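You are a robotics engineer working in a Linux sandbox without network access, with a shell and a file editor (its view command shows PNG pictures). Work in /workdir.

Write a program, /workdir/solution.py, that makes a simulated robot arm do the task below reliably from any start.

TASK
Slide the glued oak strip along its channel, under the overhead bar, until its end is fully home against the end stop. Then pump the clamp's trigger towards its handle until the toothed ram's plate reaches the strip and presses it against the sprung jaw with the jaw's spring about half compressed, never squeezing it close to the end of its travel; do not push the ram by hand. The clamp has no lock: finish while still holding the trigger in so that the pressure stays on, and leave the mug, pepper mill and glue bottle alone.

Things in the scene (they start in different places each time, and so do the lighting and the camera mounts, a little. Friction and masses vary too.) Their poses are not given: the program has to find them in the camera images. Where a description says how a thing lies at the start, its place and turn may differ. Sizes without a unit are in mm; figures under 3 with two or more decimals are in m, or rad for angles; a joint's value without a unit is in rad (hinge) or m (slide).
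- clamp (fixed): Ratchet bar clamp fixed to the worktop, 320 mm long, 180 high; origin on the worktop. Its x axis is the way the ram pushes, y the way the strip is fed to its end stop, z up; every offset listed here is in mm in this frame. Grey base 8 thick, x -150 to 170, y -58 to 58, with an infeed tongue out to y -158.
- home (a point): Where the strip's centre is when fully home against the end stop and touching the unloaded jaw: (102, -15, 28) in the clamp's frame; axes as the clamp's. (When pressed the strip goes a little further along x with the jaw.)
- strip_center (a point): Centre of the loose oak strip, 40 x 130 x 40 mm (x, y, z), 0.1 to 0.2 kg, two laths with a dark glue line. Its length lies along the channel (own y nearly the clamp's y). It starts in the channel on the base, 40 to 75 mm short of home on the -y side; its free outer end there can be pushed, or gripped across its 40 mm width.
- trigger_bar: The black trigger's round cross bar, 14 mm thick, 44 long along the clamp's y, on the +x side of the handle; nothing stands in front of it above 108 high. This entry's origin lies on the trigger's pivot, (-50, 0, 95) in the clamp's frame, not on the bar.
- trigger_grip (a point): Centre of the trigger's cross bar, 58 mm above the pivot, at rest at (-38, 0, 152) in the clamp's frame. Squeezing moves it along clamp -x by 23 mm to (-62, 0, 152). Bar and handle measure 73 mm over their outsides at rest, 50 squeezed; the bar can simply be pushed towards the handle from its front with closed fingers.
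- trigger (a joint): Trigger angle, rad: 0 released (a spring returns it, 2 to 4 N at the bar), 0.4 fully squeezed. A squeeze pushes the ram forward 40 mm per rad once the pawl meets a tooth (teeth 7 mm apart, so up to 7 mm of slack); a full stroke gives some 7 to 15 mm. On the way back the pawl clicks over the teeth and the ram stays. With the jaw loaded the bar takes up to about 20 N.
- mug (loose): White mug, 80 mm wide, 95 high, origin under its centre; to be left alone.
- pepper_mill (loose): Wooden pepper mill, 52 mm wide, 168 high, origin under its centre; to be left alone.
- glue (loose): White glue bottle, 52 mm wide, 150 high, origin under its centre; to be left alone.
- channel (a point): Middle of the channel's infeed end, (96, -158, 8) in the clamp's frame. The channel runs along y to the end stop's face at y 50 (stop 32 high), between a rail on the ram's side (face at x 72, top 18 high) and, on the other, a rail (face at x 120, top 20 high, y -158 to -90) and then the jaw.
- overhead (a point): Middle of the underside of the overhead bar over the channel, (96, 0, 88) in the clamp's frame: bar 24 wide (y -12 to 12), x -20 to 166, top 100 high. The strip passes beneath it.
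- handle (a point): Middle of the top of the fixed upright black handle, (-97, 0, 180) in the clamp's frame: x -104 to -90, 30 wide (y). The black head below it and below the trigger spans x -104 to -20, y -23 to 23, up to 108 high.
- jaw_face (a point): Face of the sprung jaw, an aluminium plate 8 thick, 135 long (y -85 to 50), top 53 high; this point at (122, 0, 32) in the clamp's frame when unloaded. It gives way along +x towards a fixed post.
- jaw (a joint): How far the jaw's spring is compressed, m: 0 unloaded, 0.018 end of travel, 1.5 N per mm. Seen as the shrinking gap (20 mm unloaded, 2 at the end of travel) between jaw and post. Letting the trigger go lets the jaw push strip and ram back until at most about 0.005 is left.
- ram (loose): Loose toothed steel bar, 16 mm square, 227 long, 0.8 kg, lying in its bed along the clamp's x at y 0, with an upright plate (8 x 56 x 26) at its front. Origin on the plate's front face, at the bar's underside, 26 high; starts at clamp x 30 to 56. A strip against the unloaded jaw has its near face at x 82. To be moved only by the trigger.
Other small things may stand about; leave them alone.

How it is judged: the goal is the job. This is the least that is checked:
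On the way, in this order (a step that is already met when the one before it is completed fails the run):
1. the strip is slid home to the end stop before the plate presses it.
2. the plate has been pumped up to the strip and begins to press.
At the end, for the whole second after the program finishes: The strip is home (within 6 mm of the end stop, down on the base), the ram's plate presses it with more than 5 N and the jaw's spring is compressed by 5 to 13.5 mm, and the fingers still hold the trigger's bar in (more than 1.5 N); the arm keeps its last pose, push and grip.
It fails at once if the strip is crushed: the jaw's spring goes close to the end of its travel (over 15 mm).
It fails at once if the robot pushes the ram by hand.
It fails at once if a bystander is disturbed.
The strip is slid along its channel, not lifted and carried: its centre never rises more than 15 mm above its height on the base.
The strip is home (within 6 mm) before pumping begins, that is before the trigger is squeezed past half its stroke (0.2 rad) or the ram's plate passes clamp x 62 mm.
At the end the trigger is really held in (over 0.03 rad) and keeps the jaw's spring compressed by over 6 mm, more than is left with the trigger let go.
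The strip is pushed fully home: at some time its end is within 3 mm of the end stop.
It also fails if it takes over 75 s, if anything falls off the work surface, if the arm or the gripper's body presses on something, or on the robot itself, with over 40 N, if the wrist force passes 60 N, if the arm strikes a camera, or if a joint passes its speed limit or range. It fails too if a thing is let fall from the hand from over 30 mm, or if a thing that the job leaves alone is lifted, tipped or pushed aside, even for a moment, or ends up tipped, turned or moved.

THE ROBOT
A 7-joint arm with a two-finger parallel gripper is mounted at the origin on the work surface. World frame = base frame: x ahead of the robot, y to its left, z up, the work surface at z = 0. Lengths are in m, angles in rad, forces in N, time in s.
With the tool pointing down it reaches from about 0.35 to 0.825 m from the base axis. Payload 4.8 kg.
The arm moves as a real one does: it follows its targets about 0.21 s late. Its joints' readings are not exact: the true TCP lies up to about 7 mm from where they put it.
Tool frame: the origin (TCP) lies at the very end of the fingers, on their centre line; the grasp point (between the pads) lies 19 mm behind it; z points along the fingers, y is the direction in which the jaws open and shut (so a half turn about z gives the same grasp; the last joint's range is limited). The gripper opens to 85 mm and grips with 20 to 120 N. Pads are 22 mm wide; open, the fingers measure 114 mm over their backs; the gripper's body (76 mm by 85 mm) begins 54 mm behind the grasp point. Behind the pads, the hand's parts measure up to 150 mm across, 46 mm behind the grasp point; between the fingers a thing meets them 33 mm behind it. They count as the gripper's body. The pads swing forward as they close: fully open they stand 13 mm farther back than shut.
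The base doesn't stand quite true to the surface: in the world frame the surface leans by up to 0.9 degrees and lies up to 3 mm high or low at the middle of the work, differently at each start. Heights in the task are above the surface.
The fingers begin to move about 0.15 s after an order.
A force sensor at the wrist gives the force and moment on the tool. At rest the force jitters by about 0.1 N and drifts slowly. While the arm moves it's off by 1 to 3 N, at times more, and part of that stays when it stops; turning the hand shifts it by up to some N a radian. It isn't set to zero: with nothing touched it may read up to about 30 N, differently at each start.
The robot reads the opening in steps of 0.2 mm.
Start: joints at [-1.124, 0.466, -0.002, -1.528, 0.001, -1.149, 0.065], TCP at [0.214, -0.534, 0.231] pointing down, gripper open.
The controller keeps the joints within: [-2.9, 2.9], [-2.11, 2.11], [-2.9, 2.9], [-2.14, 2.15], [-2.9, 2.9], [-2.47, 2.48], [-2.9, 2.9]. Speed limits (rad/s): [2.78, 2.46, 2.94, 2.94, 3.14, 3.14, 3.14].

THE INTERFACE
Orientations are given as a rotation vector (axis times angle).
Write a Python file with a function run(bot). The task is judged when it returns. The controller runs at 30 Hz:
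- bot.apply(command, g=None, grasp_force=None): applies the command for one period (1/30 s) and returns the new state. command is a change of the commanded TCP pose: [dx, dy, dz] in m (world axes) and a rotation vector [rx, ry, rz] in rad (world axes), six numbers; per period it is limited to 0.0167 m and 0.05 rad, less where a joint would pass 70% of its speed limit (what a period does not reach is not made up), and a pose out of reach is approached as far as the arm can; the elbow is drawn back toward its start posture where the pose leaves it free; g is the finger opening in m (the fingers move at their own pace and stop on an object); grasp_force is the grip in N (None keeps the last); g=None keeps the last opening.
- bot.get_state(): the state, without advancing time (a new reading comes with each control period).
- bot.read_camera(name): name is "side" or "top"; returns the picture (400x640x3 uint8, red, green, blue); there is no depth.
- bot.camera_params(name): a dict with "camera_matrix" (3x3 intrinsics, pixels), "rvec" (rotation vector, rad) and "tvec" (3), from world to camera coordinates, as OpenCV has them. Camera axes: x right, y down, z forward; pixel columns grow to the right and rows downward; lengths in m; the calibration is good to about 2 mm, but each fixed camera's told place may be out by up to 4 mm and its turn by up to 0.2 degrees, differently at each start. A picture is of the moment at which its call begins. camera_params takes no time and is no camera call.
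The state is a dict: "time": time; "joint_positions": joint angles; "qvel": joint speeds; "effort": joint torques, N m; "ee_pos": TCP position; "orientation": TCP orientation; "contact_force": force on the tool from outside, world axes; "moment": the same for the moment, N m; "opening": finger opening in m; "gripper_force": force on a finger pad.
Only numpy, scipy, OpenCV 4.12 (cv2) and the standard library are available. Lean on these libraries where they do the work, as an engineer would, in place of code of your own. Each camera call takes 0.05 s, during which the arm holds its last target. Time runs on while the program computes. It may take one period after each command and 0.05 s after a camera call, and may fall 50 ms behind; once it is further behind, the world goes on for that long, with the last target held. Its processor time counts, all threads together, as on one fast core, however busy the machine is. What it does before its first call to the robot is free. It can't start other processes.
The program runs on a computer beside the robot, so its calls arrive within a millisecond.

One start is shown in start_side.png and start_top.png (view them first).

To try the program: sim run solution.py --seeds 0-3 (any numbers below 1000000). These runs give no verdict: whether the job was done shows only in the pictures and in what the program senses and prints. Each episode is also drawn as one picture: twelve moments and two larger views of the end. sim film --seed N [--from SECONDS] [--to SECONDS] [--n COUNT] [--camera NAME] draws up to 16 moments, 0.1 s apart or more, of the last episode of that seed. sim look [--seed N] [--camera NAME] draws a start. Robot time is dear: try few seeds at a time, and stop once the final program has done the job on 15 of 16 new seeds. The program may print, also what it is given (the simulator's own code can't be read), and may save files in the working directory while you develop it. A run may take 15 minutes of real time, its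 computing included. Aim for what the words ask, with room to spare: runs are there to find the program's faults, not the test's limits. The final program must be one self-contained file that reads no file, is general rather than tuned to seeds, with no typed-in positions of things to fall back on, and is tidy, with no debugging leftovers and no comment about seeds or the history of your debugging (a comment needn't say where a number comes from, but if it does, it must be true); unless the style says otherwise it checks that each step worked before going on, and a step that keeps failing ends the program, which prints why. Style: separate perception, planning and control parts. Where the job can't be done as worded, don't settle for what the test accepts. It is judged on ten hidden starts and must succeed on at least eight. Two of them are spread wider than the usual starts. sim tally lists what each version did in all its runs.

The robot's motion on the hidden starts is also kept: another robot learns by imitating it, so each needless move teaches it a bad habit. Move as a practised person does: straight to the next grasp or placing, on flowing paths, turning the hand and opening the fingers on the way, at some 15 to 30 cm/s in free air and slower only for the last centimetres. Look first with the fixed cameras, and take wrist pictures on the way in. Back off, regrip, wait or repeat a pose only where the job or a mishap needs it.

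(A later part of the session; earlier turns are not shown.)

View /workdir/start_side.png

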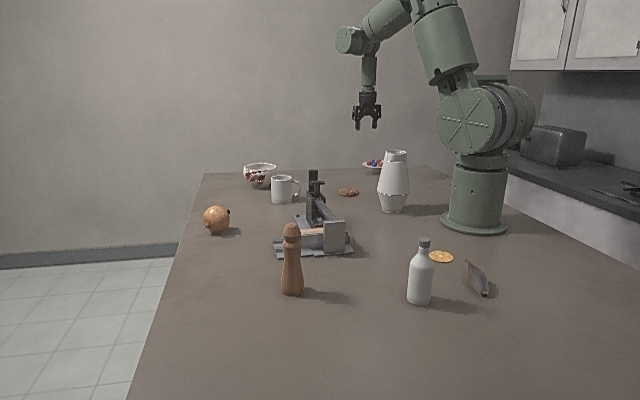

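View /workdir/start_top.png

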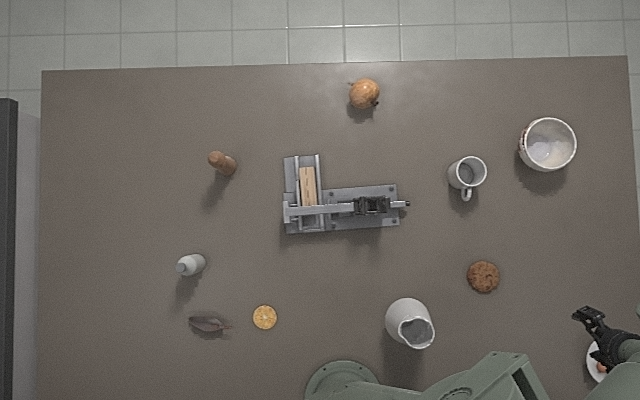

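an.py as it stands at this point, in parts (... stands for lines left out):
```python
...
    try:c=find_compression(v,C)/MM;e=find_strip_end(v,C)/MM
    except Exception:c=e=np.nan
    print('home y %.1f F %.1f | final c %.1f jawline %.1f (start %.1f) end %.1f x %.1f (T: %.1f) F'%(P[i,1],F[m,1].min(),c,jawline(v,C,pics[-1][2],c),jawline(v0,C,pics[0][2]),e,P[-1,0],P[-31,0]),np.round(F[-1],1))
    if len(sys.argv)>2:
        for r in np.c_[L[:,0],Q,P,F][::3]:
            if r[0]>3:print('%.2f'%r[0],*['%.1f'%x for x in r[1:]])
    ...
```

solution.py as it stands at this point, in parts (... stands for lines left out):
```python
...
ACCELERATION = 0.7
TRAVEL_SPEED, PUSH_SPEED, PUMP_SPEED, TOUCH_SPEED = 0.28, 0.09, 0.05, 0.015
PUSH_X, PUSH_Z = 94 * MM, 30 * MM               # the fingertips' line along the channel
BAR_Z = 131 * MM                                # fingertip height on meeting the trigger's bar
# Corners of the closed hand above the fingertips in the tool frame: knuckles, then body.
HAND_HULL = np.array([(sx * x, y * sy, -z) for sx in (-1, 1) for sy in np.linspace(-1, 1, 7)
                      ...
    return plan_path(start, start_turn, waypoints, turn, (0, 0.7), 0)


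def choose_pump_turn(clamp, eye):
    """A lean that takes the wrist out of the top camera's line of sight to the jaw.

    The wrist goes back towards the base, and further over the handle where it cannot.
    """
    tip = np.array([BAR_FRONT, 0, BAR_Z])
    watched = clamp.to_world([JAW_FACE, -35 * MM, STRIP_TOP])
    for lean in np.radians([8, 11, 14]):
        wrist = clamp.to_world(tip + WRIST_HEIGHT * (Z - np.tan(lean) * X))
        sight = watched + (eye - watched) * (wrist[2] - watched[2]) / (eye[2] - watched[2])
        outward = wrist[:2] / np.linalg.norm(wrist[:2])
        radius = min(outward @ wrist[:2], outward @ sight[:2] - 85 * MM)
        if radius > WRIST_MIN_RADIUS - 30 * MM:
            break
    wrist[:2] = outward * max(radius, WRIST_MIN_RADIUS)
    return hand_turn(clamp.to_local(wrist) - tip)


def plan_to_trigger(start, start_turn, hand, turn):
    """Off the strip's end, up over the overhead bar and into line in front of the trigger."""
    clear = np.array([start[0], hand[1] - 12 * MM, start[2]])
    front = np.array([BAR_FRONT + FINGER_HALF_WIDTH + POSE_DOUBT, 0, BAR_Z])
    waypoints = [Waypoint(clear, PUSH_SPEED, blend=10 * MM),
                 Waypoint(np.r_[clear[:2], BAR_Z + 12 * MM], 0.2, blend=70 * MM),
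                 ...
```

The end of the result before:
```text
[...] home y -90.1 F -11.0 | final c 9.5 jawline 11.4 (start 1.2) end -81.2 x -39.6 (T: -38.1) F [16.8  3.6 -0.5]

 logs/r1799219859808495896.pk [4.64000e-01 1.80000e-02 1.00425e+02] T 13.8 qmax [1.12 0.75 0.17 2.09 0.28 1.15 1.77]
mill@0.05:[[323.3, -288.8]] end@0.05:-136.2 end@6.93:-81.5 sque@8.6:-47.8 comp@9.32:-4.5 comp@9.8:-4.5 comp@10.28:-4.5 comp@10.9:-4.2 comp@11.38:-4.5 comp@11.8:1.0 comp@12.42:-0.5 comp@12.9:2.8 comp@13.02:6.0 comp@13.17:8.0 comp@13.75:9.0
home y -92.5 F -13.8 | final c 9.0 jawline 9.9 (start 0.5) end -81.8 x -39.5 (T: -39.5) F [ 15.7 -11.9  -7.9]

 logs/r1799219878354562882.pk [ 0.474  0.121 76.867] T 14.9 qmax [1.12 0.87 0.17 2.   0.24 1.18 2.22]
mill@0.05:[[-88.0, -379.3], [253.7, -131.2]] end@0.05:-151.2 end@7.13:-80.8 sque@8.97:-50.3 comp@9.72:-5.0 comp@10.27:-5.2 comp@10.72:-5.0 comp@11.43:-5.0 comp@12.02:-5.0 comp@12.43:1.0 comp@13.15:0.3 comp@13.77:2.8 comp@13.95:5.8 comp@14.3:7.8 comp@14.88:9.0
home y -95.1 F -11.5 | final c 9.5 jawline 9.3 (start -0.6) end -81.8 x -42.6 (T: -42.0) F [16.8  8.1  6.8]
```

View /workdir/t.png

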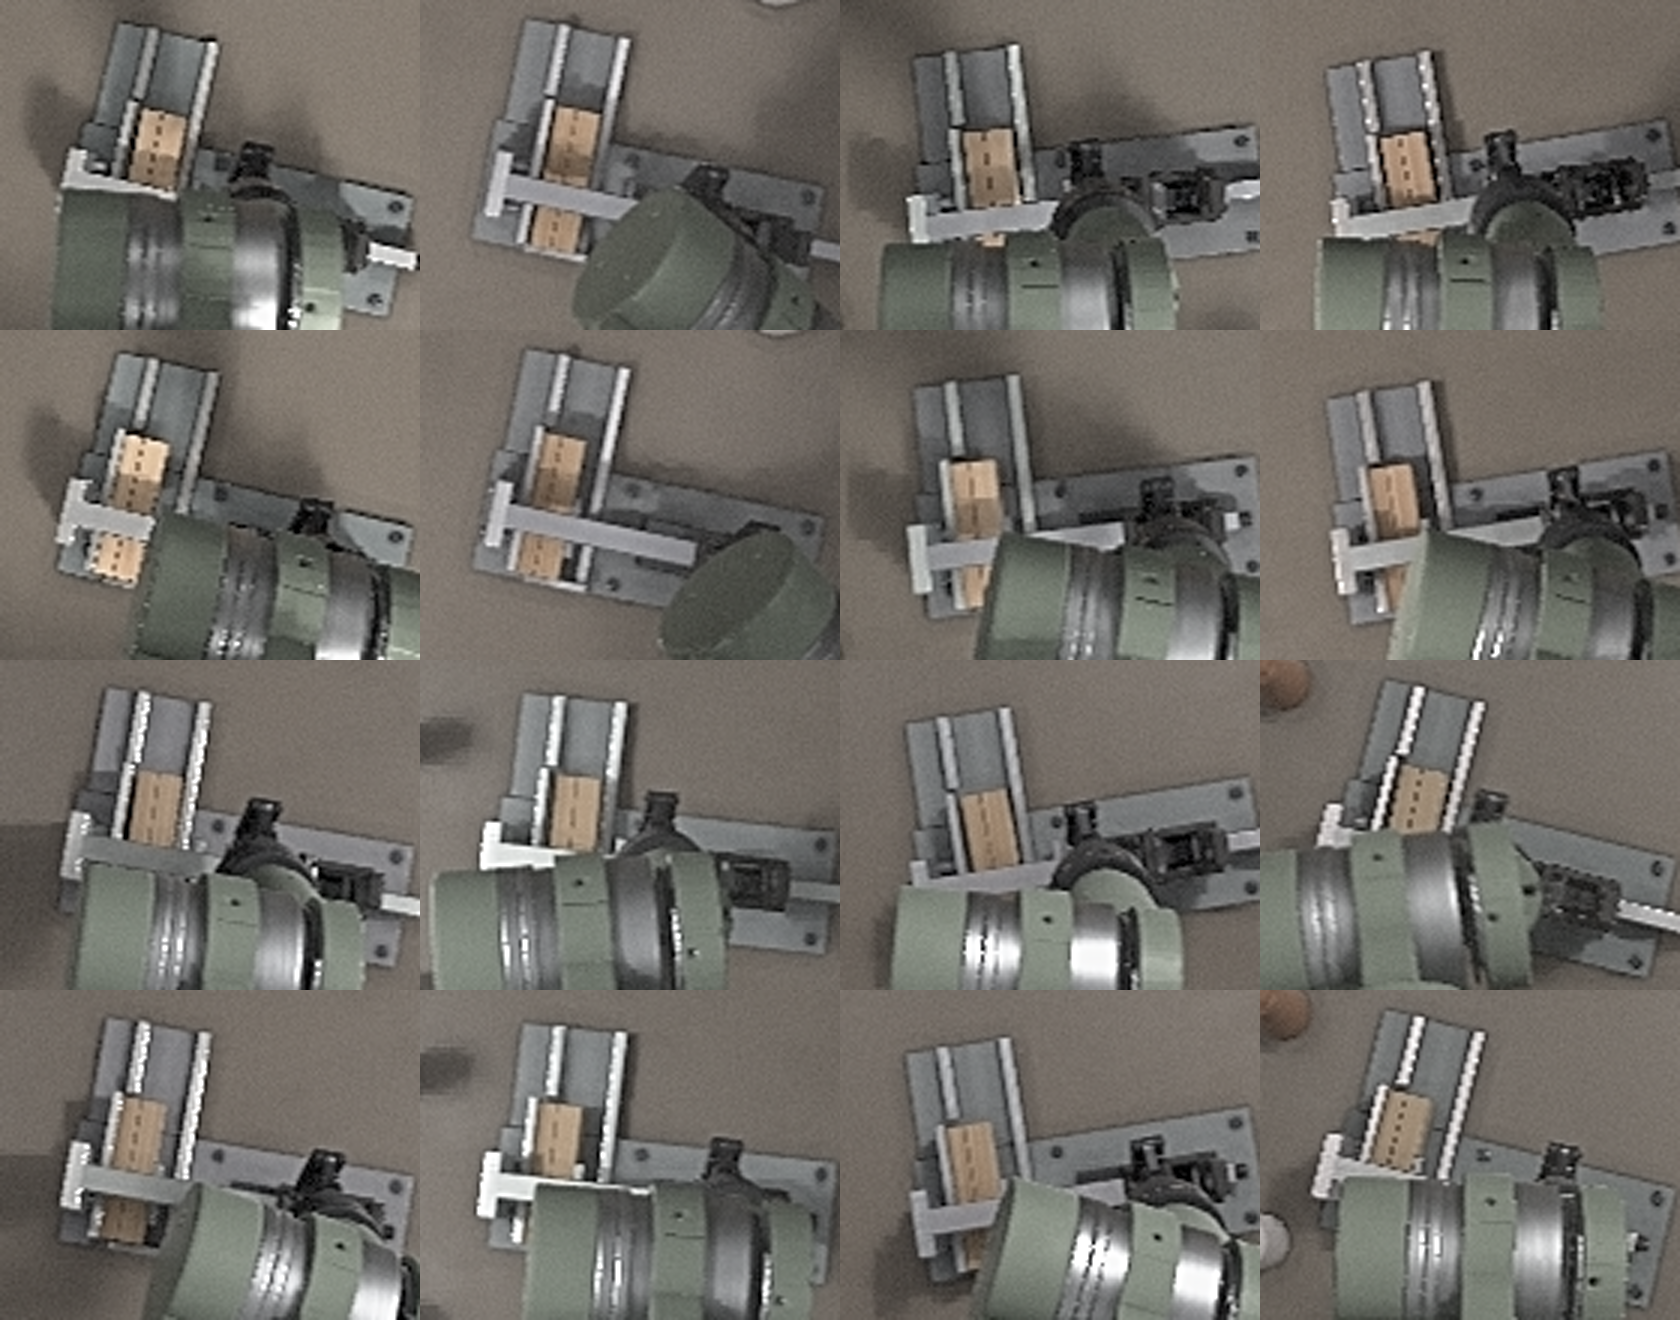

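```bash
cd /workdir; python3 - <<'E'
s=open('solution.py').read()
a=s.index("def choose_pump_turn");b=s.index("def plan_to_trigger")
s=s[:a]+'''def choose_pump_turn(clamp, eye):
    """A lean that takes the wrist out of the top camera's line of sight to the jaw.

    The wrist goes back towards the base, and further over the handle where it cannot. Leaning
    over the handle also keeps the fingertips off the lever beneath the bar.
    """
    tip = np.array([BAR_FRONT, 0, BAR_Z])
    watched = clamp.to_world([JAW_FACE, -35 * MM, STRIP_TOP])
    for lean in np.radians([10, 12, 14]):
        back = WRIST_HEIGHT * (Z - np.tan(lean) * X)
        wrist = clamp.to_world(tip + back)
        sight = watched + (eye - watched) * (wrist[2] - watched[2]) / (eye[2] - watched[2])
        radius = np.linalg.norm(wrist[:2])
        outward = wrist[:2] / radius
        wanted = min(radius, outward @ sight[:2] - 85 * MM)
        if wanted > WRIST_MIN_RADIUS - 30 * MM:
            break
    shift = (max(wanted, WRIST_MIN_RADIUS) - radius) / (outward @ clamp.axes[1, :2])
    return hand_turn(back + np.clip(shift, -0.35 * WRIST_HEIGHT, 0.35 * WRIST_HEIGHT) * Y)


'''+s[b:]
s=s.replace("BAR_Z = 131","BAR_Z = 133")
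open('solution.py','w').write(s)
s=open('tail.txt').read().replace("st['joint_positions']]","st['joint_positions'],st['moment'],st['orientation']]");open('tail.txt','w').write(s)
s=open('an.py').read().replace("L[:,10:]","L[:,10:17]").replace("    if len(sys.argv)>2:","""    t0=[e[1] for e in ev if e[0]=='find_strip_end'][-1];i0=np.searchsorted(L[:,0],t0);R=Rotation.from_rotvec(L[-1,20:23]).inv()
    fr=np.array([j for j in range(i0,len(L)) if P[j,0]>[e[2] for e in ev if e[0]=='first_squeeze'][0]+24.5]);b=np.median(L[fr[-6:]],0)
    f=R.apply(L[-25:,7:10].mean(0)-b[7:10]);mo=R.apply(L[-25:,17:20].mean(0)-b[17:20]);sx=-np.sign(f[0])*.010
    print('   tool force',f.round(1),'contact z mm %.1f'%((mo[1]+sx*f[2])/f[0]*1e3),'lean',(C.axes@R.inv().apply(-Z)).round(2))
    if len(sys.argv)>2:""");open('an.py','w').write(s)
E
cat solution.py tail.txt > dev.py; sim run dev.py --seeds 100-105 | grep -v drawn; python3 an.py 6; ls pics | tail -8
```

View /workdir/t.png

```text
seed 100: ran (14.37 s)
  peaks (forces smoothed over 0.04 s; joint_speed as a share of its limit): {'wrist_N': 24.93, 'joint_speed': 0.3}
  printed:
    Holding the trigger with 18 N; the spring is compressed by 7.8 mm.
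    [0.02035761 0.55010286 1.25895625]
seed 101: ran (14.62 s)
  peaks (forces smoothed over 0.04 s; joint_speed as a share of its limit): {'wrist_N': 24.21, 'joint_speed': 0.34}
  printed:
    Holding the trigger with 16 N; the spring is compressed by 8.8 mm.
    [0.04054353 0.5317007  1.22516549]
seed 102: ran (14.97 s)
  peaks (forces smoothed over 0.04 s; joint_speed as a share of its limit): {'wrist_N': 24.28, 'joint_speed': 0.27}
  printed:
    Holding the trigger with 17 N; the spring is compressed by 8.8 mm.
    [0.02902629 0.55958732 1.25699653]
seed 103: ran (15.62 s)
  peaks (forces smoothed over 0.04 s; joint_speed as a share of its limit): {'wrist_N': 27.89, 'joint_speed': 0.39}
  printed:
    Holding the trigger with 19 N; the spring is compressed by 7.5 mm.
    [0.03479253 0.52879055 1.24311065]
seed 104: ran (16.45 s)
  peaks (forces smoothed over 0.04 s; joint_speed as a share of its limit): {'wrist_N': 24.38, 'joint_speed': 0.29}
  printed:
    Holding the trigger with 18 N; the spring is compressed by 9.0 mm.
    [0.01571319 0.54322496 1.24863986]
seed 105: ran (17.43 s)
  peaks (forces smoothed over 0.04 s; joint_speed as a share of its limit): {'wrist_N': 34.91, 'joint_speed': 0.26}
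  printed:
    Holding the trigger with 20 N; the spring is compressed by 9.3 mm.
    [0.04223228 0.55631893 1.22791774]
6 run

 logs/r1799219967717921500.pk [ 5.0500e-01 -4.1000e-02  9.2564e+01] T 12.3 qmax [1.12 0.81 0.14 2.07 0.51 1.15 1.76]
mill@0.05:[[-49.0, -324.2]] end@0.05:-122.0 end@6.9:-79.5 sque@8.27:-43.5 comp@8.98:-5.7 comp@9.5:-5.7 comp@9.95:1.5 comp@10.6:1.0 comp@11.15:3.5 comp@11.33:6.3 comp@11.68:8.3 comp@12.27:8.8
home y -88.5 F -13.0 | final c 9.8 jawline 9.0 (start -0.0) end -79.5 x -35.2 (T: -33.9) F [16.7 -3.9 -4.2]
   tool force [-15.2   0.1   7.7] contact z mm 175.3 lean [-0.16  0.33  0.93]

 logs/r1799219967807278399.pk [4.6200e-01 1.0000e-03 8.4564e+01] T 12.6 qmax [1.12 0.79 0.13 2.08 0.36 1.15 1.92]
mill@0.05:[[-40.2, -372.3]] end@0.05:-139.2 end@7.07:-81.5 sque@8.87:-49.9 comp@9.58:-6.5 comp@10.53:-0.8 comp@11.18:-2.2 comp@11.67:0.8 comp@11.78:4.5 comp@12.03:7.3 comp@12.62:8.8
home y -89.3 F -11.7 | final c 9.0 jawline 9.9 (start -1.3) end -82.5 x -43.9 (T: -43.5) F [ 18.  -14.4   5.2]
   tool force [-18.  -14.3  -0.1] contact z mm 180.7 lean [-0.17  0.18  0.97]

 logs/r1799219973561457023.pk [ 4.95000e-01 -9.60000e-02  1.00204e+02] T 13.3 qmax [1.12 0.81 0.15 2.01 0.51 1.15 1.58]
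mill@0.05:[[-32.4, -335.4]] end@0.05:-150.8 end@7.23:-81.2 sque@9.07:-50.9 comp@9.78:-5.0 comp@10.3:-5.0 comp@10.78:-3.7 comp@11.47:-3.2 comp@12.02:-1.8 comp@12.1:0.3 comp@12.68:7.0 comp@13.27:7.5
home y -86.6 F -10.3 | final c 7.5 jawline 8.3 (start 0.3) end -81.8 x -50.9 (T: -50.9) F [21.2  0.1  8.8]
   tool force [-22.3  -1.4  -4.6] contact z mm 179.5 lean [-0.17  0.33  0.93]

 logs/r1799219973965869281.pk [4.4900e-01 2.1000e-02 7.7006e+01] T 12.0 qmax [1.12 0.78 0.11 2.07 0.3  1.15 2.05]
mill@0.05:[[-12.8, -379.9]] end@0.05:-134.5 end@6.73:-81.8 sque@7.73:-38.2 comp@8.48:-2.0 comp@8.97:-2.0 comp@9.05:-2.2 comp@9.6:-2.0 comp@10.28:-2.0 comp@10.8:-2.0 comp@10.88:-1.0 comp@11.43:7.0 comp@12.02:7.8
home y -92.7 F -9.2 | final c 7.8 jawline 8.6 (start 0.5) end -82.0 x -38.4 (T: -38.3) F [23.4  2.   1.7]
   tool force [-22.6   0.2  -2.2] contact z mm 173.5 lean [-0.17  0.09  0.98]

 logs/r1799220024392202489.pk [ 4.7300e-01 -4.3000e-02  7.9373e+01] T 14.1 qmax [1.12 0.8  0.1  2.07 0.36 1.15 1.91]
mill@0.05:[[34.2, -354.1]] end@0.05:-127.8 end@6.37:-81.2 sque@7.93:-46.4 comp@8.65:-6.2 comp@9.13:-6.5 comp@9.68:-5.2 comp@10.33:-4.2 comp@10.78:-4.2 comp@11.33:5.8 comp@11.92:6.8 comp@12.6:-1.3 comp@13.12:2.3 comp@13.23:5.3 comp@13.52:8.0 comp@14.1:9.0
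home y -94.9 F -8.5 | final c 9.0 jawline 9.3 (start -1.3) end -81.8 x -39.9 (T: -39.5) F [ 16.7 -13.5   2. ]
   tool force [-17.2 -12.9   2.6] contact z mm 177.1 lean [-0.16  0.2   0.97]

 logs/r1799220033060665085.pk [ 0.461  0.098 90.206] T 15.1 qmax [1.12 0.82 0.19 2.06 0.32 1.15 2.02]
mill@0.05:[[257.1, -185.5]] end@0.05:-148.8 end@7.67:-81.5 sque@9.53:-50.4 comp@10.25:-4.7 comp@10.73:-4.7 comp@11.25:-4.7 comp@11.9:-4.7 comp@12.38:-4.7 comp@12.83:1.3 comp@13.48:1.3 comp@14.03:4.0 comp@14.25:6.3 comp@14.5:9.0 comp@15.08:9.3
home y -86.8 F -11.8 | final c 9.3 jawline 9.9 (start 0.8) end -82.5 x -41.6 (T: -41.0) F [ 18.4 -11.2  24.6]
   tool force [-22.4 -13.4 -18.9] contact z mm 170.2 lean [-0.17  0.15  0.97]
film_33_8.png
film_33_9.png
film_39_100.png
film_39_101.png
film_39_102.png
film_39_103.png
film_39_104.png
film_39_105.png
```

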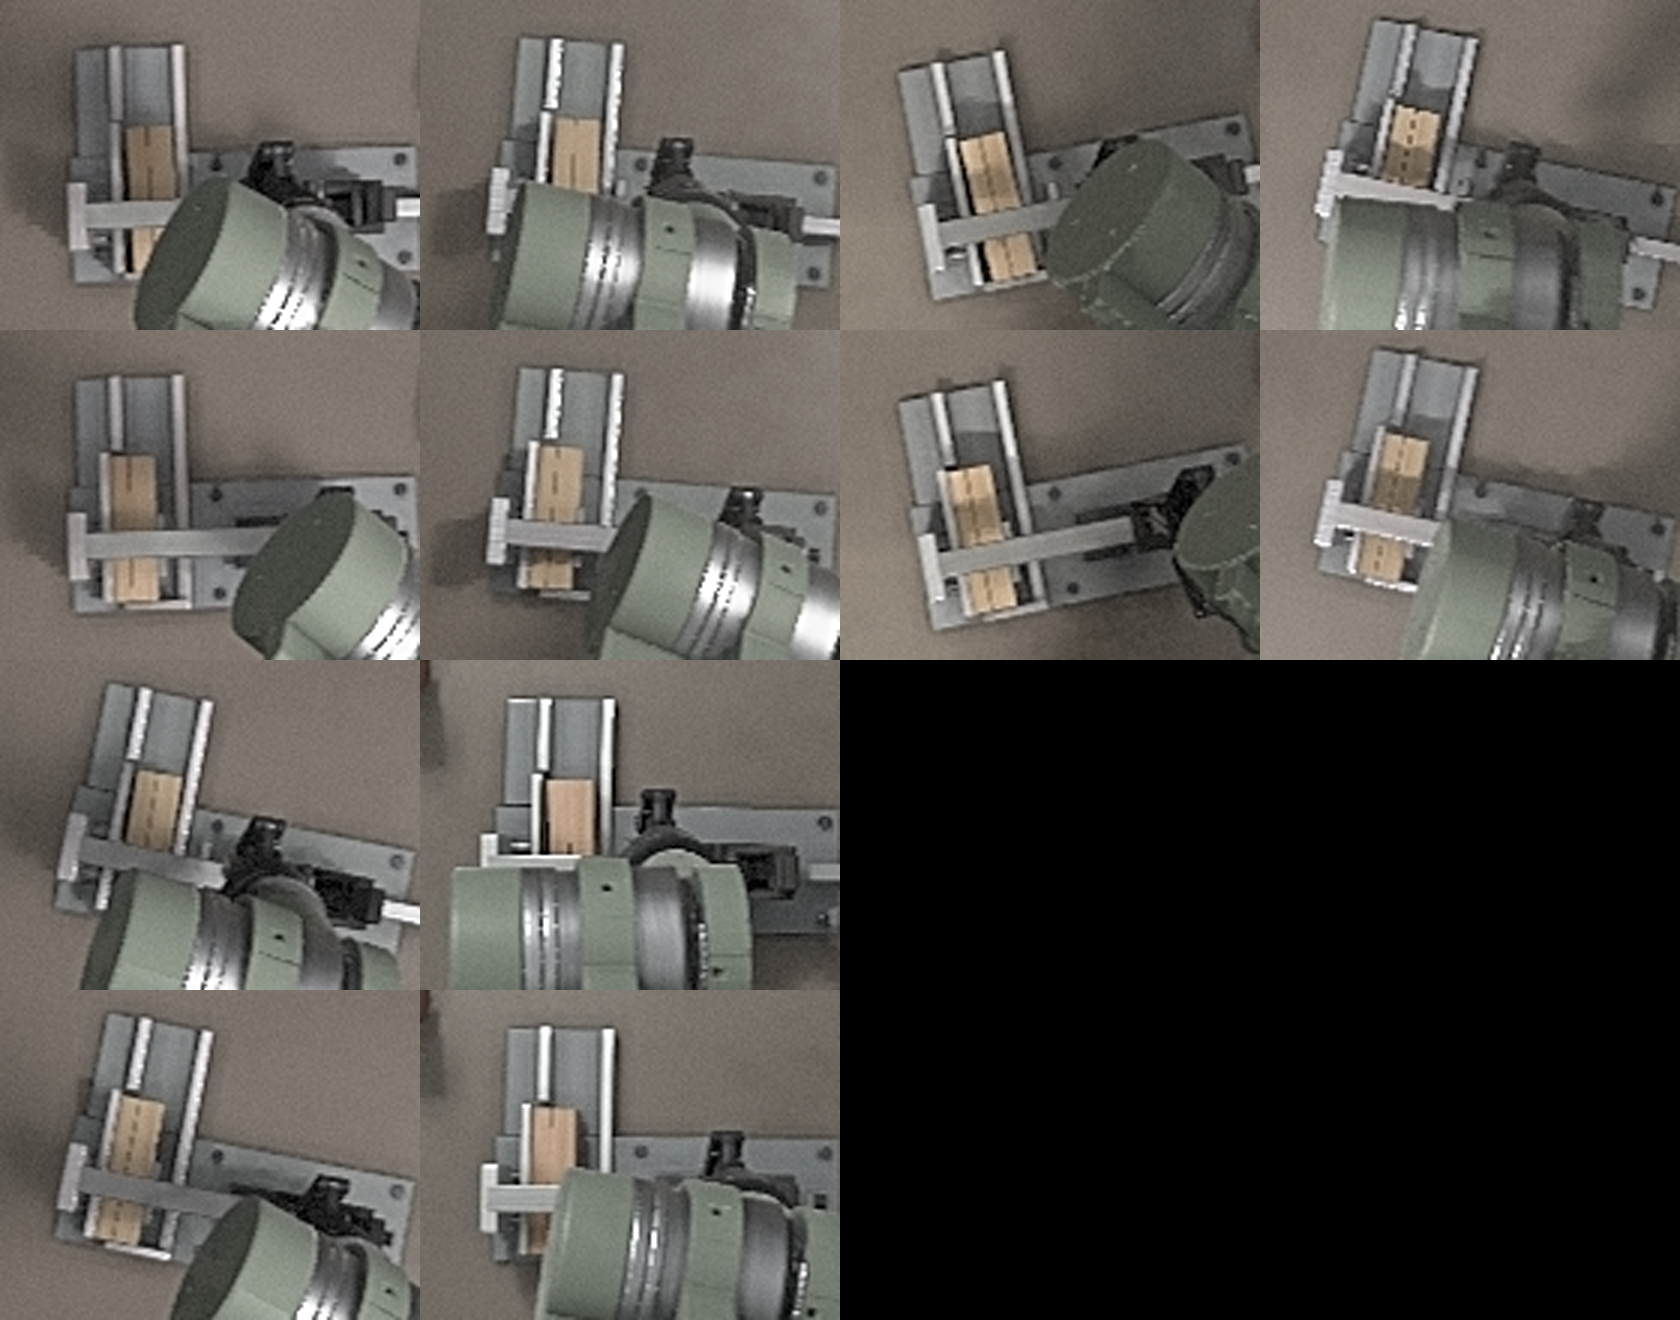

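View /workdir/pics/film_39_105.png

```bash
cd /workdir; cat solution.py; awk 'length>100' solution.py; sim tally
```

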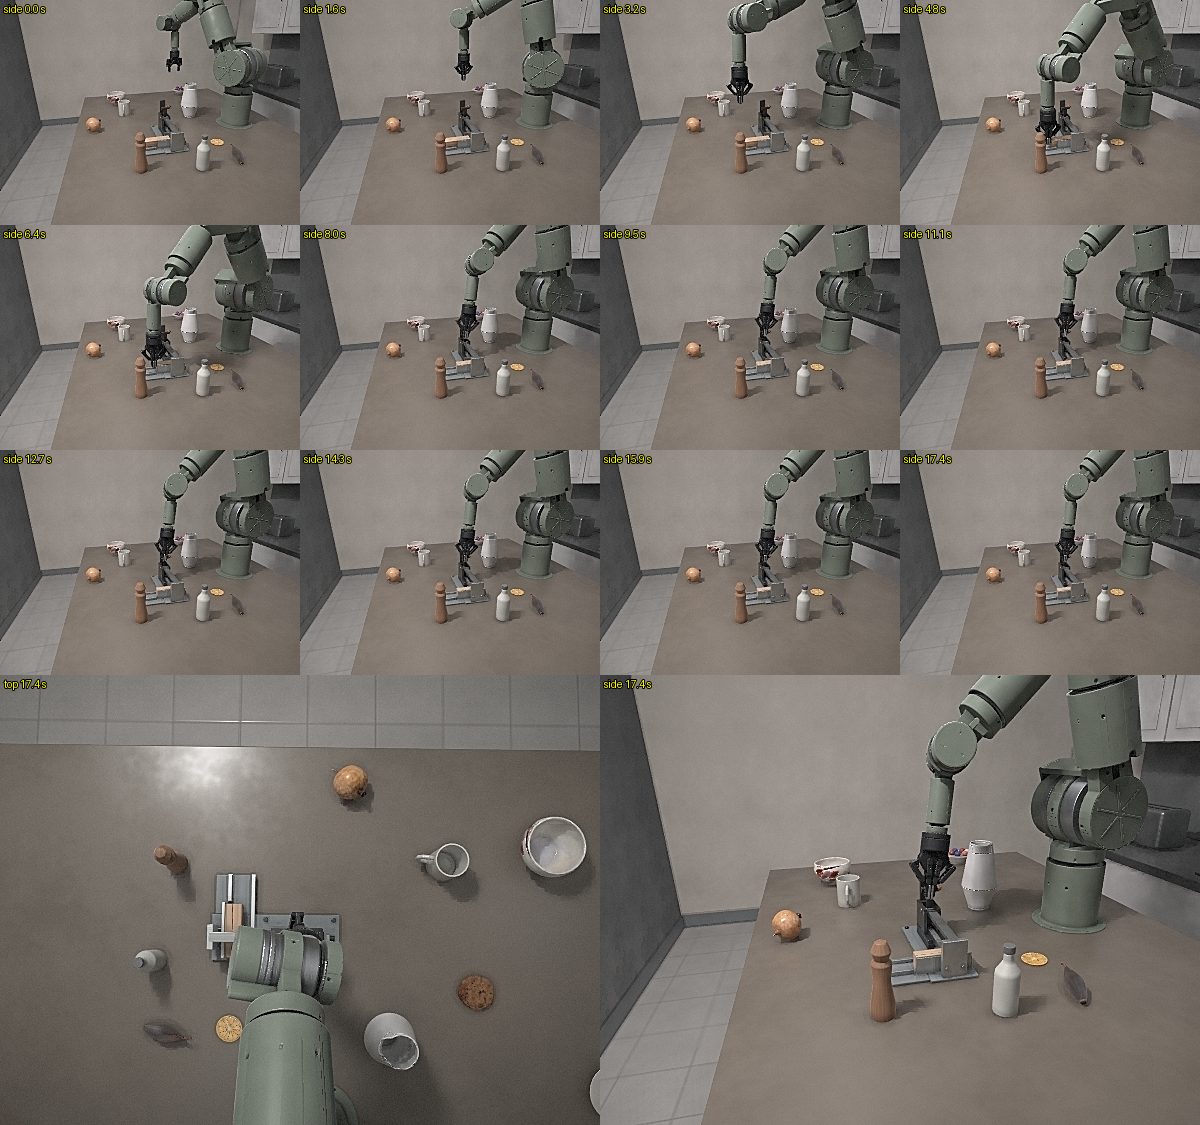

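```text
"""Slide the oak strip home in the ratchet bar clamp, then pump the trigger and hold it in.

Both strip and trigger are pushed with closed fingers. Perception finds the clamp, the strip and
the pepper mill in the top camera's pictures, planning turns them into hand paths, control follows
the paths and feels for contact, and the last part ties the steps together.
Lengths are in m. Planning and control work in the clamp's frame.
"""
from collections import deque
from dataclasses import dataclass

import cv2
import numpy as np
from scipy.ndimage import label, map_coordinates
from scipy.optimize import minimize
from scipy.spatial.transform import Rotation, Slerp

MM = 1e-3
DT = 1 / 30
X, Y, Z = np.eye(3)

# The clamp, in its own frame.
BASE_TOP = 8 * MM
STRIP_WIDTH, STRIP_TOP = 40 * MM, 48 * MM
STRIP_END_HOME = -80 * MM       # y of the strip's free end when the other is on the end stop
JAW_FACE = 122 * MM             # x of the unloaded jaw
BAR_FRONT = -31 * MM            # x of the front of the trigger's bar at rest
STROKE = 23.5 * MM              # travel of the bar
RAM_PER_BAR = 40 / 58           # ram travel per bar travel
# Straight pieces of the base's outline in mm, with the worktop on their left.
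BASE_OUTLINE = [((-150, 58), (170, 58)), ((170, 58), (170, 35)), ((170, -35), (170, -58)),
                ((162, -65), (162, -150)), ((160, -158), (62, -158)), ((60, -150), (60, -65)),
                ((55, -58), (-150, -58)), ((-150, -58), (-150, -20)), ((-150, 20), (-150, 58))]
SCREWS = [(-135, -45), (-135, 45), (35, -45), (35, 45)]     # dark heads on the base, mm
MILL_RADIUS, MILL_HEIGHT = 26 * MM, 168 * MM

# The robot.
LAG = 0.21                      # s that the hand follows its target late
FINGER_HALF_WIDTH = 11 * MM     # of the closed fingertips, either way
POSE_DOUBT = 13 * MM            # how far cameras and joint readings together may be out
WRIST_HEIGHT = 0.40             # from the fingertips back to the wrist joint
WRIST_MIN_RADIUS = 0.39         # closest the wrist comes to the base axis above the trigger

# The job.
COMPRESSION_GOAL = 9 * MM
COMPRESSION_OK = (7 * MM, 12 * MM)
HOME_TOLERANCE = 4 * MM
MAX_PUSHES, MAX_STROKES = 3, 10


class StepFailed(Exception):
    """A step did not work and cannot be put right."""


@dataclass
class Frame:
    """An upright frame on the work surface."""
    x: float
    y: float
    yaw: float

    @property
    def axes(self):
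        c, s = np.cos(self.yaw), np.sin(self.yaw)
        return np.array([[c, s, 0], [-s, c, 0], [0, 0, 1]])

    def to_world(self, local):
        return np.asarray(local) @ self.axes + [self.x, self.y, 0]

    def to_local(self, world):
        return (np.asarray(world) - [self.x, self.y, 0]) @ self.axes.T


# ------------------------------------------------------------------------------ perception

class View:
    """A picture from the top camera, as brightness and two measures of red against blue.

    The clamp is colder in colour than the worktop and wood is warmer. Warmth, the log of the
    ratio, hardly changes with light and shade; chroma, the difference, places an edge truly
    however bright the two sides are.
    """

    def __init__(self, bot):
        red, green, blue = cv2.split(bot.read_camera("top").astype(np.float32) + 4)
        self.brightness = np.log(red + green + blue)
        self.warmth = np.log(red / blue)
        self.chroma = red - blue
        params = bot.camera_params("top")
        turn = cv2.Rodrigues(params["rvec"])[0]
        self.projection = params["camera_matrix"] @ np.column_stack([turn, params["tvec"]])
        self.eye = -turn.T @ params["tvec"]

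    def sample(self, channel, points):
        """The channel's values where the world points appear."""
        u, v, w = np.moveaxis(points @ self.projection[:, :3].T + self.projection[:, 3], -1, 0)
        return map_coordinates(channel, [v / w, u / w], order=1, mode="nearest")

    def plan(self, channel, frame, xs, ys, z):
        """The channel on a level grid in the frame: one row per y, one column per x."""
        x, y = np.meshgrid(xs, ys)
        return self.sample(channel, frame.to_world(np.dstack([x, y, np.full_like(x, z)])))


def search_clamp(view):
    """Rough clamp frame, by matching its plan over the whole worktop and at every turn."""
    cell, half, middle_y = 8 * MM, 25, -40 * MM
    xs, ys = np.arange(0.0, 1.05, cell), np.arange(-0.7, 0.7, cell)
    plan = view.plan(cv2.GaussianBlur(view.warmth, (0, 0), 1.2), Frame(0, 0, 0), xs, ys, 20 * MM)
    plan = np.clip(plan - np.median(plan), -0.2, 0.2)
    gx, gy = np.meshgrid(*[np.arange(-half, half + 1) * cell] * 2)
    grid = np.dstack([gx, gy, np.zeros_like(gx)])
    best_score, best = -1, None
    for yaw in np.radians(np.arange(0, 360, 6)):
        x, y, _ = np.moveaxis(Frame(0, 0, yaw).to_local(grid) + middle_y * Y, -1, 0) / MM
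        template = np.zeros(x.shape, np.float32)
        template[(x > -150) & (x < 170) & (abs(y) < 58)] = -1        # base
        template[(x > 60) & (x < 162) & (y > -158) & (y < 0)] = -1   # infeed tongue
        template[(x > 77) & (x < 117) & (y > -138) & (y < -15)] = 1  # strip
        match = cv2.matchTemplate(plan, template, cv2.TM_CCOEFF_NORMED)
        _, score, _, (i, j) = cv2.minMaxLoc(match)
        if score > best_score:
            origin = Frame(xs[i + half], ys[j + half], yaw).to_world(-middle_y * Y)
            best_score, best = score, Frame(origin[0], origin[1], yaw)
    if best_score < 0.5:
        raise StepFailed(f"no clamp in the top picture (best match {best_score:.2f})")
    return best


def refine_frame(view, frame, channel, blur, high, low):
    """The nearby frame in which the channel is highest at the high points against the low ones."""
    smooth, pairs = cv2.GaussianBlur(channel, (0, 0), blur), np.array([high, low])
    start, unit = np.array([frame.x, frame.y, frame.yaw]), np.array([MM, MM, 0.006])

    def misfit(step):
        at_high, at_low = view.sample(smooth, Frame(*(start + step * unit)).to_world(pairs))
        return np.mean(at_low - at_high)

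    simplex = np.vstack([np.zeros(3), 2 * np.eye(3)])
    fit = minimize(misfit, np.zeros(3), method="Nelder-Mead",
                   options={"initial_simplex": simplex, "xatol": 0.05})
    return Frame(*(start + fit.x * unit))


def find_clamp(view):
    """The clamp's frame: found roughly, then fitted to the base's outline, then to its screws."""
    outline, normals = [], []
    for start, end in np.array(BASE_OUTLINE) * MM:
        length = np.linalg.norm(end - start)
        along = (end - start) / length
        for s in np.arange(5 * MM, length - 3 * MM, 4 * MM):
            outline.append([*(start + s * along), BASE_TOP])
            normals.append([-along[1], along[0], 0])
    outline, normals = np.array(outline), np.array(normals)
    frame = search_clamp(view)
    for blur, reach in ((2.0, 5 * MM), (0.8, 2 * MM)):
        frame = refine_frame(view, frame, view.warmth, blur,
                             outline + reach * normals, outline - reach * normals)

    angles = np.linspace(0, 2 * np.pi, 16, endpoint=False)
    ring = np.column_stack([np.cos(angles), np.sin(angles), np.zeros_like(angles)])
    screws = np.array([[(x * MM, y * MM, BASE_TOP)] for x, y in SCREWS])
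    return refine_frame(view, frame, view.brightness, 0.6,
                        screws + 7 * MM * ring, screws + 4 * MM * ring)


def oak_span(places, chroma):
    """Where a line of samples enters and leaves the oak, or None if it crosses none."""
    oak, metal = np.percentile(chroma, [85, 5])
    if oak - metal < 12:
        return None
    runs, _ = label(chroma > (oak + metal) / 2)
    span = places[runs == np.argmax(np.bincount(runs)[1:]) + 1]
    return span[0], span[-1]


def find_strip_end(view, clamp):
    """y of the strip's free end."""
    xs, ys = np.arange(88, 107, 2) * MM, np.arange(-175, 0, 0.25) * MM
    span = oak_span(ys, view.plan(view.chroma, clamp, xs, ys, STRIP_TOP).mean(axis=1))
    if span is None or span[1] - span[0] < 15 * MM or span[0] > STRIP_END_HOME + 5 * MM:
        raise StepFailed("the strip's free end is not to be seen in the channel")
    return span[0]


def find_compression(view, clamp):
    """How far the strip's far side has pushed the jaw back; negative while short of the jaw."""
    xs, ys = np.arange(62, 158, 0.25) * MM, np.arange(-74, -35, 2) * MM
    bands = view.plan(view.chroma, clamp, xs, ys, STRIP_TOP).reshape(5, 4, -1).mean(axis=1)
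    spans = [oak_span(xs, band) for band in bands]
    # A band counts only if it shows the whole width; a side face in view adds to that.
    edges = [far for near, far in filter(None, spans)
             if -3 * MM < far - near - STRIP_WIDTH < 11 * MM]
    if not edges:
        raise StepFailed("the strip is not to be seen at the jaw")
    return np.median(edges) - JAW_FACE


def find_mills(view, clamp):
    """Places (x, y) of wood-coloured things round the infeed that may be the pepper mill."""
    cell = 4 * MM
    xs, ys = np.arange(-0.1, 0.35, cell), np.arange(-0.4, 0, cell)
    plan = view.plan(view.warmth, clamp, xs, ys, MILL_HEIGHT / 2)
    warm = plan > np.median(plan) + 0.2
    warm[np.ix_(ys > -165 * MM, (xs > 60 * MM) & (xs < 130 * MM))] = False   # the strip
    _, _, stats, centres = cv2.connectedComponentsWithStats(warm.astype(np.uint8))
    large = stats[1:, cv2.CC_STAT_AREA] * cell ** 2 > MILL_RADIUS ** 2
    return centres[1:][large] * cell + [xs[0], ys[0]]


# -------------------------------------------------------------------------------- planning

ACCELERATION = 0.7
TRAVEL_SPEED, PUSH_SPEED, PUMP_SPEED, TOUCH_SPEED = 0.28, 0.09, 0.05, 0.015
PUSH_X, PUSH_Z = 94 * MM, 30 * MM               # the fingertips' line along the channel
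BAR_Z = 133 * MM                                # fingertip height on meeting the trigger's bar
# Corners of the closed hand above the fingertips in the tool frame: knuckles, then body.
HAND_HULL = np.array([(sx * x, y * sy, -z) for sx in (-1, 1) for sy in np.linspace(-1, 1, 7)
                      for x, y, z in ((20, 64, 60), (20, 64, 90), (38, 43, 73), (38, 43, 105),
                                      (38, 43, 140))]) * MM


@dataclass
class Waypoint:
    """A corner of a path, the speed on the leg to it and how far before it the curve begins."""
    place: np.ndarray
    speed: float
    blend: float = 0.0


def hand_turn(back):
    """Orientation with the wrist in the direction back and the jaws shut along the clamp's y."""
    z = -back / np.linalg.norm(back)
    y = Y - (Y @ z) * z
    y /= np.linalg.norm(y)
    return Rotation.from_matrix(np.column_stack([np.cross(y, z), y, z]))


def round_corners(start, waypoints):
    """The path as closely spaced points, each with its speed limit."""
    points, limits = [start], [waypoints[0].speed]

    def add(curve, speed):
        points.extend(curve[1:])
        limits.extend([speed] * (len(curve) - 1))

    u = np.linspace(0, 1, 60)[:, None]
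    for here, following in zip(waypoints, waypoints[1:] + [None]):
        if following is None or here.blend == 0:
            add(np.linspace(points[-1], here.place, len(u)), here.speed)
            continue
        before, after = points[-1] - here.place, following.place - here.place
        before = before * min(0.95, here.blend / np.linalg.norm(before))
        after = after * min(0.85, here.blend / np.linalg.norm(after))
        add(np.linspace(points[-1], here.place + before, len(u)), here.speed)
        add(here.place + (1 - u) ** 2 * before + u ** 2 * after, max(here.speed, following.speed))
    return np.array(points), np.array(limits)


def plan_path(start, start_turn, waypoints, end_turn, turn_span, end_speed):
    """Places and orientations, one per period, along the rounded path within the limits.

    The hand turns between the two fractions of the path's length given by turn_span.
    """
    points, speed = round_corners(start, waypoints)
    steps = np.linalg.norm(np.diff(points, axis=0), axis=1)
    heading = np.diff(points, axis=0) / steps[:, None]
    bend = 2 * np.linalg.norm(np.diff(heading, axis=0), axis=1) / (steps[1:] + steps[:-1])
    speed[1:-1] = np.minimum(speed[1:-1], np.sqrt(ACCELERATION / (bend + 1e-9)))
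    speed[0], speed[-1] = 0, end_speed
    for i, step in enumerate(steps):
        speed[i + 1] = min(speed[i + 1], np.sqrt(speed[i] ** 2 + 2 * ACCELERATION * step))
    for i, step in reversed(list(enumerate(steps))):
        speed[i] = min(speed[i], np.sqrt(speed[i + 1] ** 2 + 2 * ACCELERATION * step))

    distance = np.r_[0, np.cumsum(steps)]
    times = np.r_[0, np.cumsum(2 * steps / (speed[1:] + speed[:-1]))]
    ticks = np.arange(DT, times[-1] + DT, DT)
    places = np.column_stack([np.interp(ticks, times, axis) for axis in points.T])
    turn_times = np.interp(np.array(turn_span) * distance[-1], distance, times)
    u = np.interp(ticks, turn_times, [0, 1])
    turns = Slerp([0, 1], Rotation.concatenate([start_turn, end_turn]))(u * u * (3 - 2 * u))
    return places, turns


def choose_push_turn(entry, mills):
    """Upright for the push if there is room, else leaning away from the pepper mill."""
    line = np.linspace(entry, [PUSH_X, STRIP_END_HOME, PUSH_Z], 12)

    def clearance(turn):
        hull = (line[:, None] + turn.apply(HAND_HULL)).reshape(-1, 3)
        hull = hull[hull[:, 2] < MILL_HEIGHT + POSE_DOUBT, :2]
        return min((np.linalg.norm(hull - mill, axis=1).min() - MILL_RADIUS for mill in mills),
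                   default=np.inf)

    turns = [hand_turn(Z - np.tan(lean) * X) for lean in np.radians(np.arange(0, 36, 5))]
    return max(turns, key=lambda turn: min(clearance(turn), 2.5 * POSE_DOUBT))


def plan_push(start, start_turn, strip_end, mills):
    """Over to the infeed, down behind the strip and along the channel until past home."""
    entry = np.array([PUSH_X, strip_end - FINGER_HALF_WIDTH - POSE_DOUBT - 12 * MM, PUSH_Z])
    home = np.array([PUSH_X, STRIP_END_HOME - FINGER_HALF_WIDTH, PUSH_Z])
    turn = choose_push_turn(entry, mills)
    wrist_side = turn.apply(-Z)
    above = entry + wrist_side * (start[2] + 10 * MM - PUSH_Z) / wrist_side[2]
    waypoints = [Waypoint(above, TRAVEL_SPEED, blend=0.22),
                 Waypoint(entry, 0.15, blend=14 * MM),
                 Waypoint(home - 10 * MM * Y, PUSH_SPEED),
                 Waypoint(home + 1.5 * POSE_DOUBT * Y, TOUCH_SPEED)]
    return plan_path(start, start_turn, waypoints, turn, (0, 0.7), 0)


def choose_pump_turn(clamp, eye):
    """A lean that takes the wrist out of the top camera's line of sight to the jaw.

    The wrist goes back towards the base, and further over the handle where it cannot. Leaning
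    over the handle also keeps the fingertips off the lever beneath the bar.
    """
    tip = np.array([BAR_FRONT, 0, BAR_Z])
    watched = clamp.to_world([JAW_FACE, -35 * MM, STRIP_TOP])
    for lean in np.radians([10, 12, 14]):
        back = WRIST_HEIGHT * (Z - np.tan(lean) * X)
        wrist = clamp.to_world(tip + back)
        sight = watched + (eye - watched) * (wrist[2] - watched[2]) / (eye[2] - watched[2])
        radius = np.linalg.norm(wrist[:2])
        outward = wrist[:2] / radius
        wanted = min(radius, outward @ sight[:2] - 85 * MM)
        if wanted > WRIST_MIN_RADIUS - 30 * MM:
            break
    shift = (max(wanted, WRIST_MIN_RADIUS) - radius) / (outward @ clamp.axes[1, :2])
    return hand_turn(back + np.clip(shift, -0.35 * WRIST_HEIGHT, 0.35 * WRIST_HEIGHT) * Y)


def plan_to_trigger(start, start_turn, hand, turn):
    """Off the strip's end, up over the overhead bar and into line in front of the trigger."""
    clear = np.array([start[0], hand[1] - 12 * MM, start[2]])
    front = np.array([BAR_FRONT + FINGER_HALF_WIDTH + POSE_DOUBT, 0, BAR_Z])
    waypoints = [Waypoint(clear, PUSH_SPEED, blend=10 * MM),
                 Waypoint(np.r_[clear[:2], BAR_Z + 12 * MM], 0.2, blend=70 * MM),
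                 Waypoint(front + 22 * MM * X, 0.2, blend=25 * MM),
                 Waypoint(front, PUMP_SPEED)]
    return plan_path(start, start_turn, waypoints, turn, (0.15, 0.85), PUMP_SPEED)


def stroke_place(x, stop):
    """The fingertips' place at x on the stroke: they rise with the bar, so it rolls on them."""
    radius, arm_length = 7 * MM, 58 * MM
    travel = np.clip(stop + STROKE - x, 0, STROKE)
    return np.array([x, 0, BAR_Z + travel * (radius + (STROKE - travel) / 2) / arm_length])


# --------------------------------------------------------------------------------- control

class Arm:
    """Moves the closed hand in the clamp's frame and watches the wrist force."""
    GRIP = 60           # N, keeps the closed fingers stiff
    MAX_LOAD = 45       # N at the wrist at which any move is given up
    SERVO_GAIN = 6      # 1/s

    def __init__(self, bot, clamp):
        self.bot, self.clamp = bot, clamp
        self.state = bot.get_state()
        self.target = self.place
        orientation = Rotation.from_rotvec(self.state["orientation"])
        self.turn = Rotation.from_matrix(clamp.axes) * orientation
        self.velocity = np.zeros(3)
        self.targets = deque([(self.state["time"], self.target)], maxlen=15)
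        self.forces = deque([self.force], maxlen=12)
        self.free_force = self.force

    @property
    def place(self):
        return self.clamp.to_local(self.state["ee_pos"])

    @property
    def force(self):
        return self.clamp.axes @ self.state["contact_force"]

    @property
    def load(self):
        """Force on the hand, over what the sensor read in free air."""
        return self.force - self.free_force

    @property
    def force_jump(self):
        """Force on the hand, over what the sensor read a moment ago."""
        return self.force - np.median(self.forces, axis=0)

    @property
    def coming_place(self):
        """Where the hand will be once it has caught up with the targets already sent."""
        times, targets = zip(*self.targets)
        late = [np.interp(self.state["time"] - LAG, times, axis) for axis in np.transpose(targets)]
        return self.place + self.target - late

    def tare(self):
        self.free_force = np.median(self.forces, axis=0)

    def step(self, target, turn=None):
        turn = self.turn if turn is None else turn
        shift, twist = target - self.target, (turn * self.turn.inv()).as_rotvec()
        self.state = self.bot.apply(np.r_[shift @ self.clamp.axes, twist @ self.clamp.axes],
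                                    g=0.0, grasp_force=self.GRIP)
        self.target, self.turn, self.velocity = target, turn, shift / DT
        self.targets.append((self.state["time"], target))
        self.forces.append(self.force)

    def check_load(self):
        load = np.linalg.norm(self.load)
        if load > self.MAX_LOAD:
            self.step(self.place)
            raise StepFailed(f"the hand met {load:.0f} N of unexpected resistance")

    def follow(self, path, until=lambda: False):
        """Follow the path; True if the condition cut it short."""
        for place, turn in zip(*path):
            self.step(place, turn)
            self.check_load()
            if until():
                return True
        return False

    def stroke_towards(self, x, speed, stop):
        """One period along the stroke that ends at stop, easing the hand in to the given x."""
        wanted = np.clip(self.SERVO_GAIN * (x - self.coming_place[0]), -speed, speed)
        change = np.clip(wanted - self.velocity[0], -ACCELERATION * DT, ACCELERATION * DT)
        self.step(stroke_place(self.target[0] + (self.velocity[0] + change) * DT, stop))
        self.check_load()


def periods(seconds, what):
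    """Counts control periods, and gives up on the step when its time is out."""
    yield from range(round(seconds / DT))
    raise StepFailed(f"{what} took more than {seconds} s")


# --------------------------------------------------------------------------------- the job

def slide_strip_home(arm, first_view):
    """Push the strip to the end stop; ends in front of the trigger, the strip seen to be home."""
    clamp = arm.clamp
    mills = find_mills(first_view, clamp)
    strip_end = find_strip_end(first_view, clamp)
    pump_turn = choose_pump_turn(clamp, first_view.eye)

    def stopped():
        _, y, z = arm.place
        near_home = y > STRIP_END_HOME - FINGER_HALF_WIDTH - 1.3 * POSE_DOUBT
        on_stop = near_home and arm.force_jump[1] < -4
        jammed = arm.load[1] < -15
        return z < STRIP_TOP and (on_stop or jammed)

    for _ in range(MAX_PUSHES):
        arm.follow(plan_push(arm.target, arm.turn, strip_end, mills), until=stopped)
        arm.follow(plan_to_trigger(arm.target, arm.turn, arm.place, pump_turn))
        strip_end = find_strip_end(View(arm.bot), clamp)
        if strip_end > STRIP_END_HOME - HOME_TOLERANCE:
            return
    raise StepFailed(f"the strip stays {(STRIP_END_HOME - strip_end) / MM:.0f} mm short of home")


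def first_squeeze(arm):
    """Squeeze the trigger to its stop, the plate still short of the strip; the hand's x there."""
    expected = BAR_FRONT + FINGER_HALF_WIDTH - STROKE
    arm.tare()
    met_bar = arm.place[0]
    for _ in periods(8, "the first squeeze"):
        slow_from = max(expected + 10 * MM, met_bar - STROKE + 6 * MM)
        speed = TOUCH_SPEED if arm.coming_place[0] < slow_from else PUMP_SPEED
        arm.stroke_towards(expected - 2 * POSE_DOUBT, speed, expected)
        x, push = arm.place[0], arm.load[0]
        if push < 1.2:
            met_bar = x
        # The pawl meeting a tooth is felt too, but earlier in the stroke and more gently.
        past_pawl = x < met_bar - 0.7 * STROKE
        if push > 18 or (past_pawl and push > 9 and arm.force_jump[0] > 4):
            return x
        if x < expected - 1.7 * POSE_DOUBT:
            raise StepFailed("the fingers did not meet the trigger's stop")


def release(arm, stop):
    """Let the trigger all the way back, so that the pawl takes new teeth."""
    for _ in periods(4, "letting the trigger back"):
        arm.stroke_towards(stop + STROKE + 3 * MM, 1.5 * PUMP_SPEED, stop)
        if arm.place[0] > stop + STROKE - 2 * MM:
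            return


def squeeze(arm, stop):
    """Squeeze until the spring is nearly half compressed or the stroke is used up.

    The plate is never beyond the strip, so each picture of the strip gives an x up to which the
    hand may safely go; a new one is taken whenever the hand nears that limit. Returns the last
    limit and compression seen.
    """
    seen_at = limit = np.inf
    for _ in periods(8, "a squeeze"):
        x = arm.place[0]
        nearing = limit > stop and x < seen_at - 4 * MM and arm.coming_place[0] < limit + 9 * MM
        used_up = x < stop + 1.5 * MM
        if nearing or used_up or x < limit + 1.5 * MM:
            seen_at, compression = x, find_compression(View(arm.bot), arm.clamp)
            limit = seen_at - (COMPRESSION_GOAL - compression) / RAM_PER_BAR
            if used_up or compression > COMPRESSION_OK[0]:
                return limit, compression
        arm.stroke_towards(max(limit, stop), PUMP_SPEED, stop)


def settle(arm, limit, stop):
    """Ease in to the limit, or firmly onto the stop; the compression once at rest."""
    for _ in range(round(2.5 * LAG / DT)):
        arm.stroke_towards(max(limit, stop - 0.6 * MM), PUMP_SPEED, stop)
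    return find_compression(View(arm.bot), arm.clamp)


def pump_and_hold(arm):
    """Pump until the spring is about half compressed; ends holding the trigger in."""
    stop = first_squeeze(arm)
    for _ in range(MAX_STROKES):
        release(arm, stop)
        limit, compression = squeeze(arm, stop)
        if compression > COMPRESSION_OK[0] - 2 * MM:
            compression = settle(arm, limit, stop)
        if compression > COMPRESSION_OK[0]:
            break
    else:
        raise StepFailed(f"{MAX_STROKES} strokes did not compress the spring enough")
    if compression > COMPRESSION_OK[1]:
        raise StepFailed(f"the spring is compressed too far, by {compression / MM:.1f} mm")
    if arm.load[0] < 5:
        raise StepFailed("the fingers are not holding the trigger")
    print(f"Holding the trigger with {arm.load[0]:.0f} N; "
          f"the spring is compressed by {compression / MM:.1f} mm.")


def run(bot):
    try:
        view = View(bot)
        arm = Arm(bot, find_clamp(view))
        slide_strip_home(arm, view)
        pump_and_hold(arm)
    except StepFailed as reason:
        print(f"Stopped: {reason}.")
version 1, cap.py: 4 runs, on seeds 0-3; peak wrist force 0 N, highest fall 0 mm, largest shift of a thing to be left alone 0 mm
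version 2, cap.py: 12 runs, on seeds 4-15; peak wrist force 0 N, highest fall 0 mm, largest shift of a thing to be left alone 0 mm
version 3, exp.py: 1 runs, on seeds 0; peak wrist force 28 N, highest fall 0 mm, largest shift of a thing to be left alone 0 mm
version 4, dev.py: 2 runs, on seeds 0-1; peak wrist force 35 N, highest fall 0 mm, largest shift of a thing to be left alone 0 mm
version 5, dev.py: 6 runs, on seeds 2-7; peak wrist force 28 N, highest fall 0 mm, largest shift of a thing to be left alone 0 mm
version 6, dev.py: 8 runs, on seeds 8-15; peak wrist force 32 N, highest fall 0 mm, largest shift of a thing to be left alone 0 mm
version 7, dev.py: 6 runs, on seeds 100-105; peak wrist force 35 N, highest fall 0 mm, largest shift of a thing to be left alone 0 mm
The program as it stands hasn't run.
```

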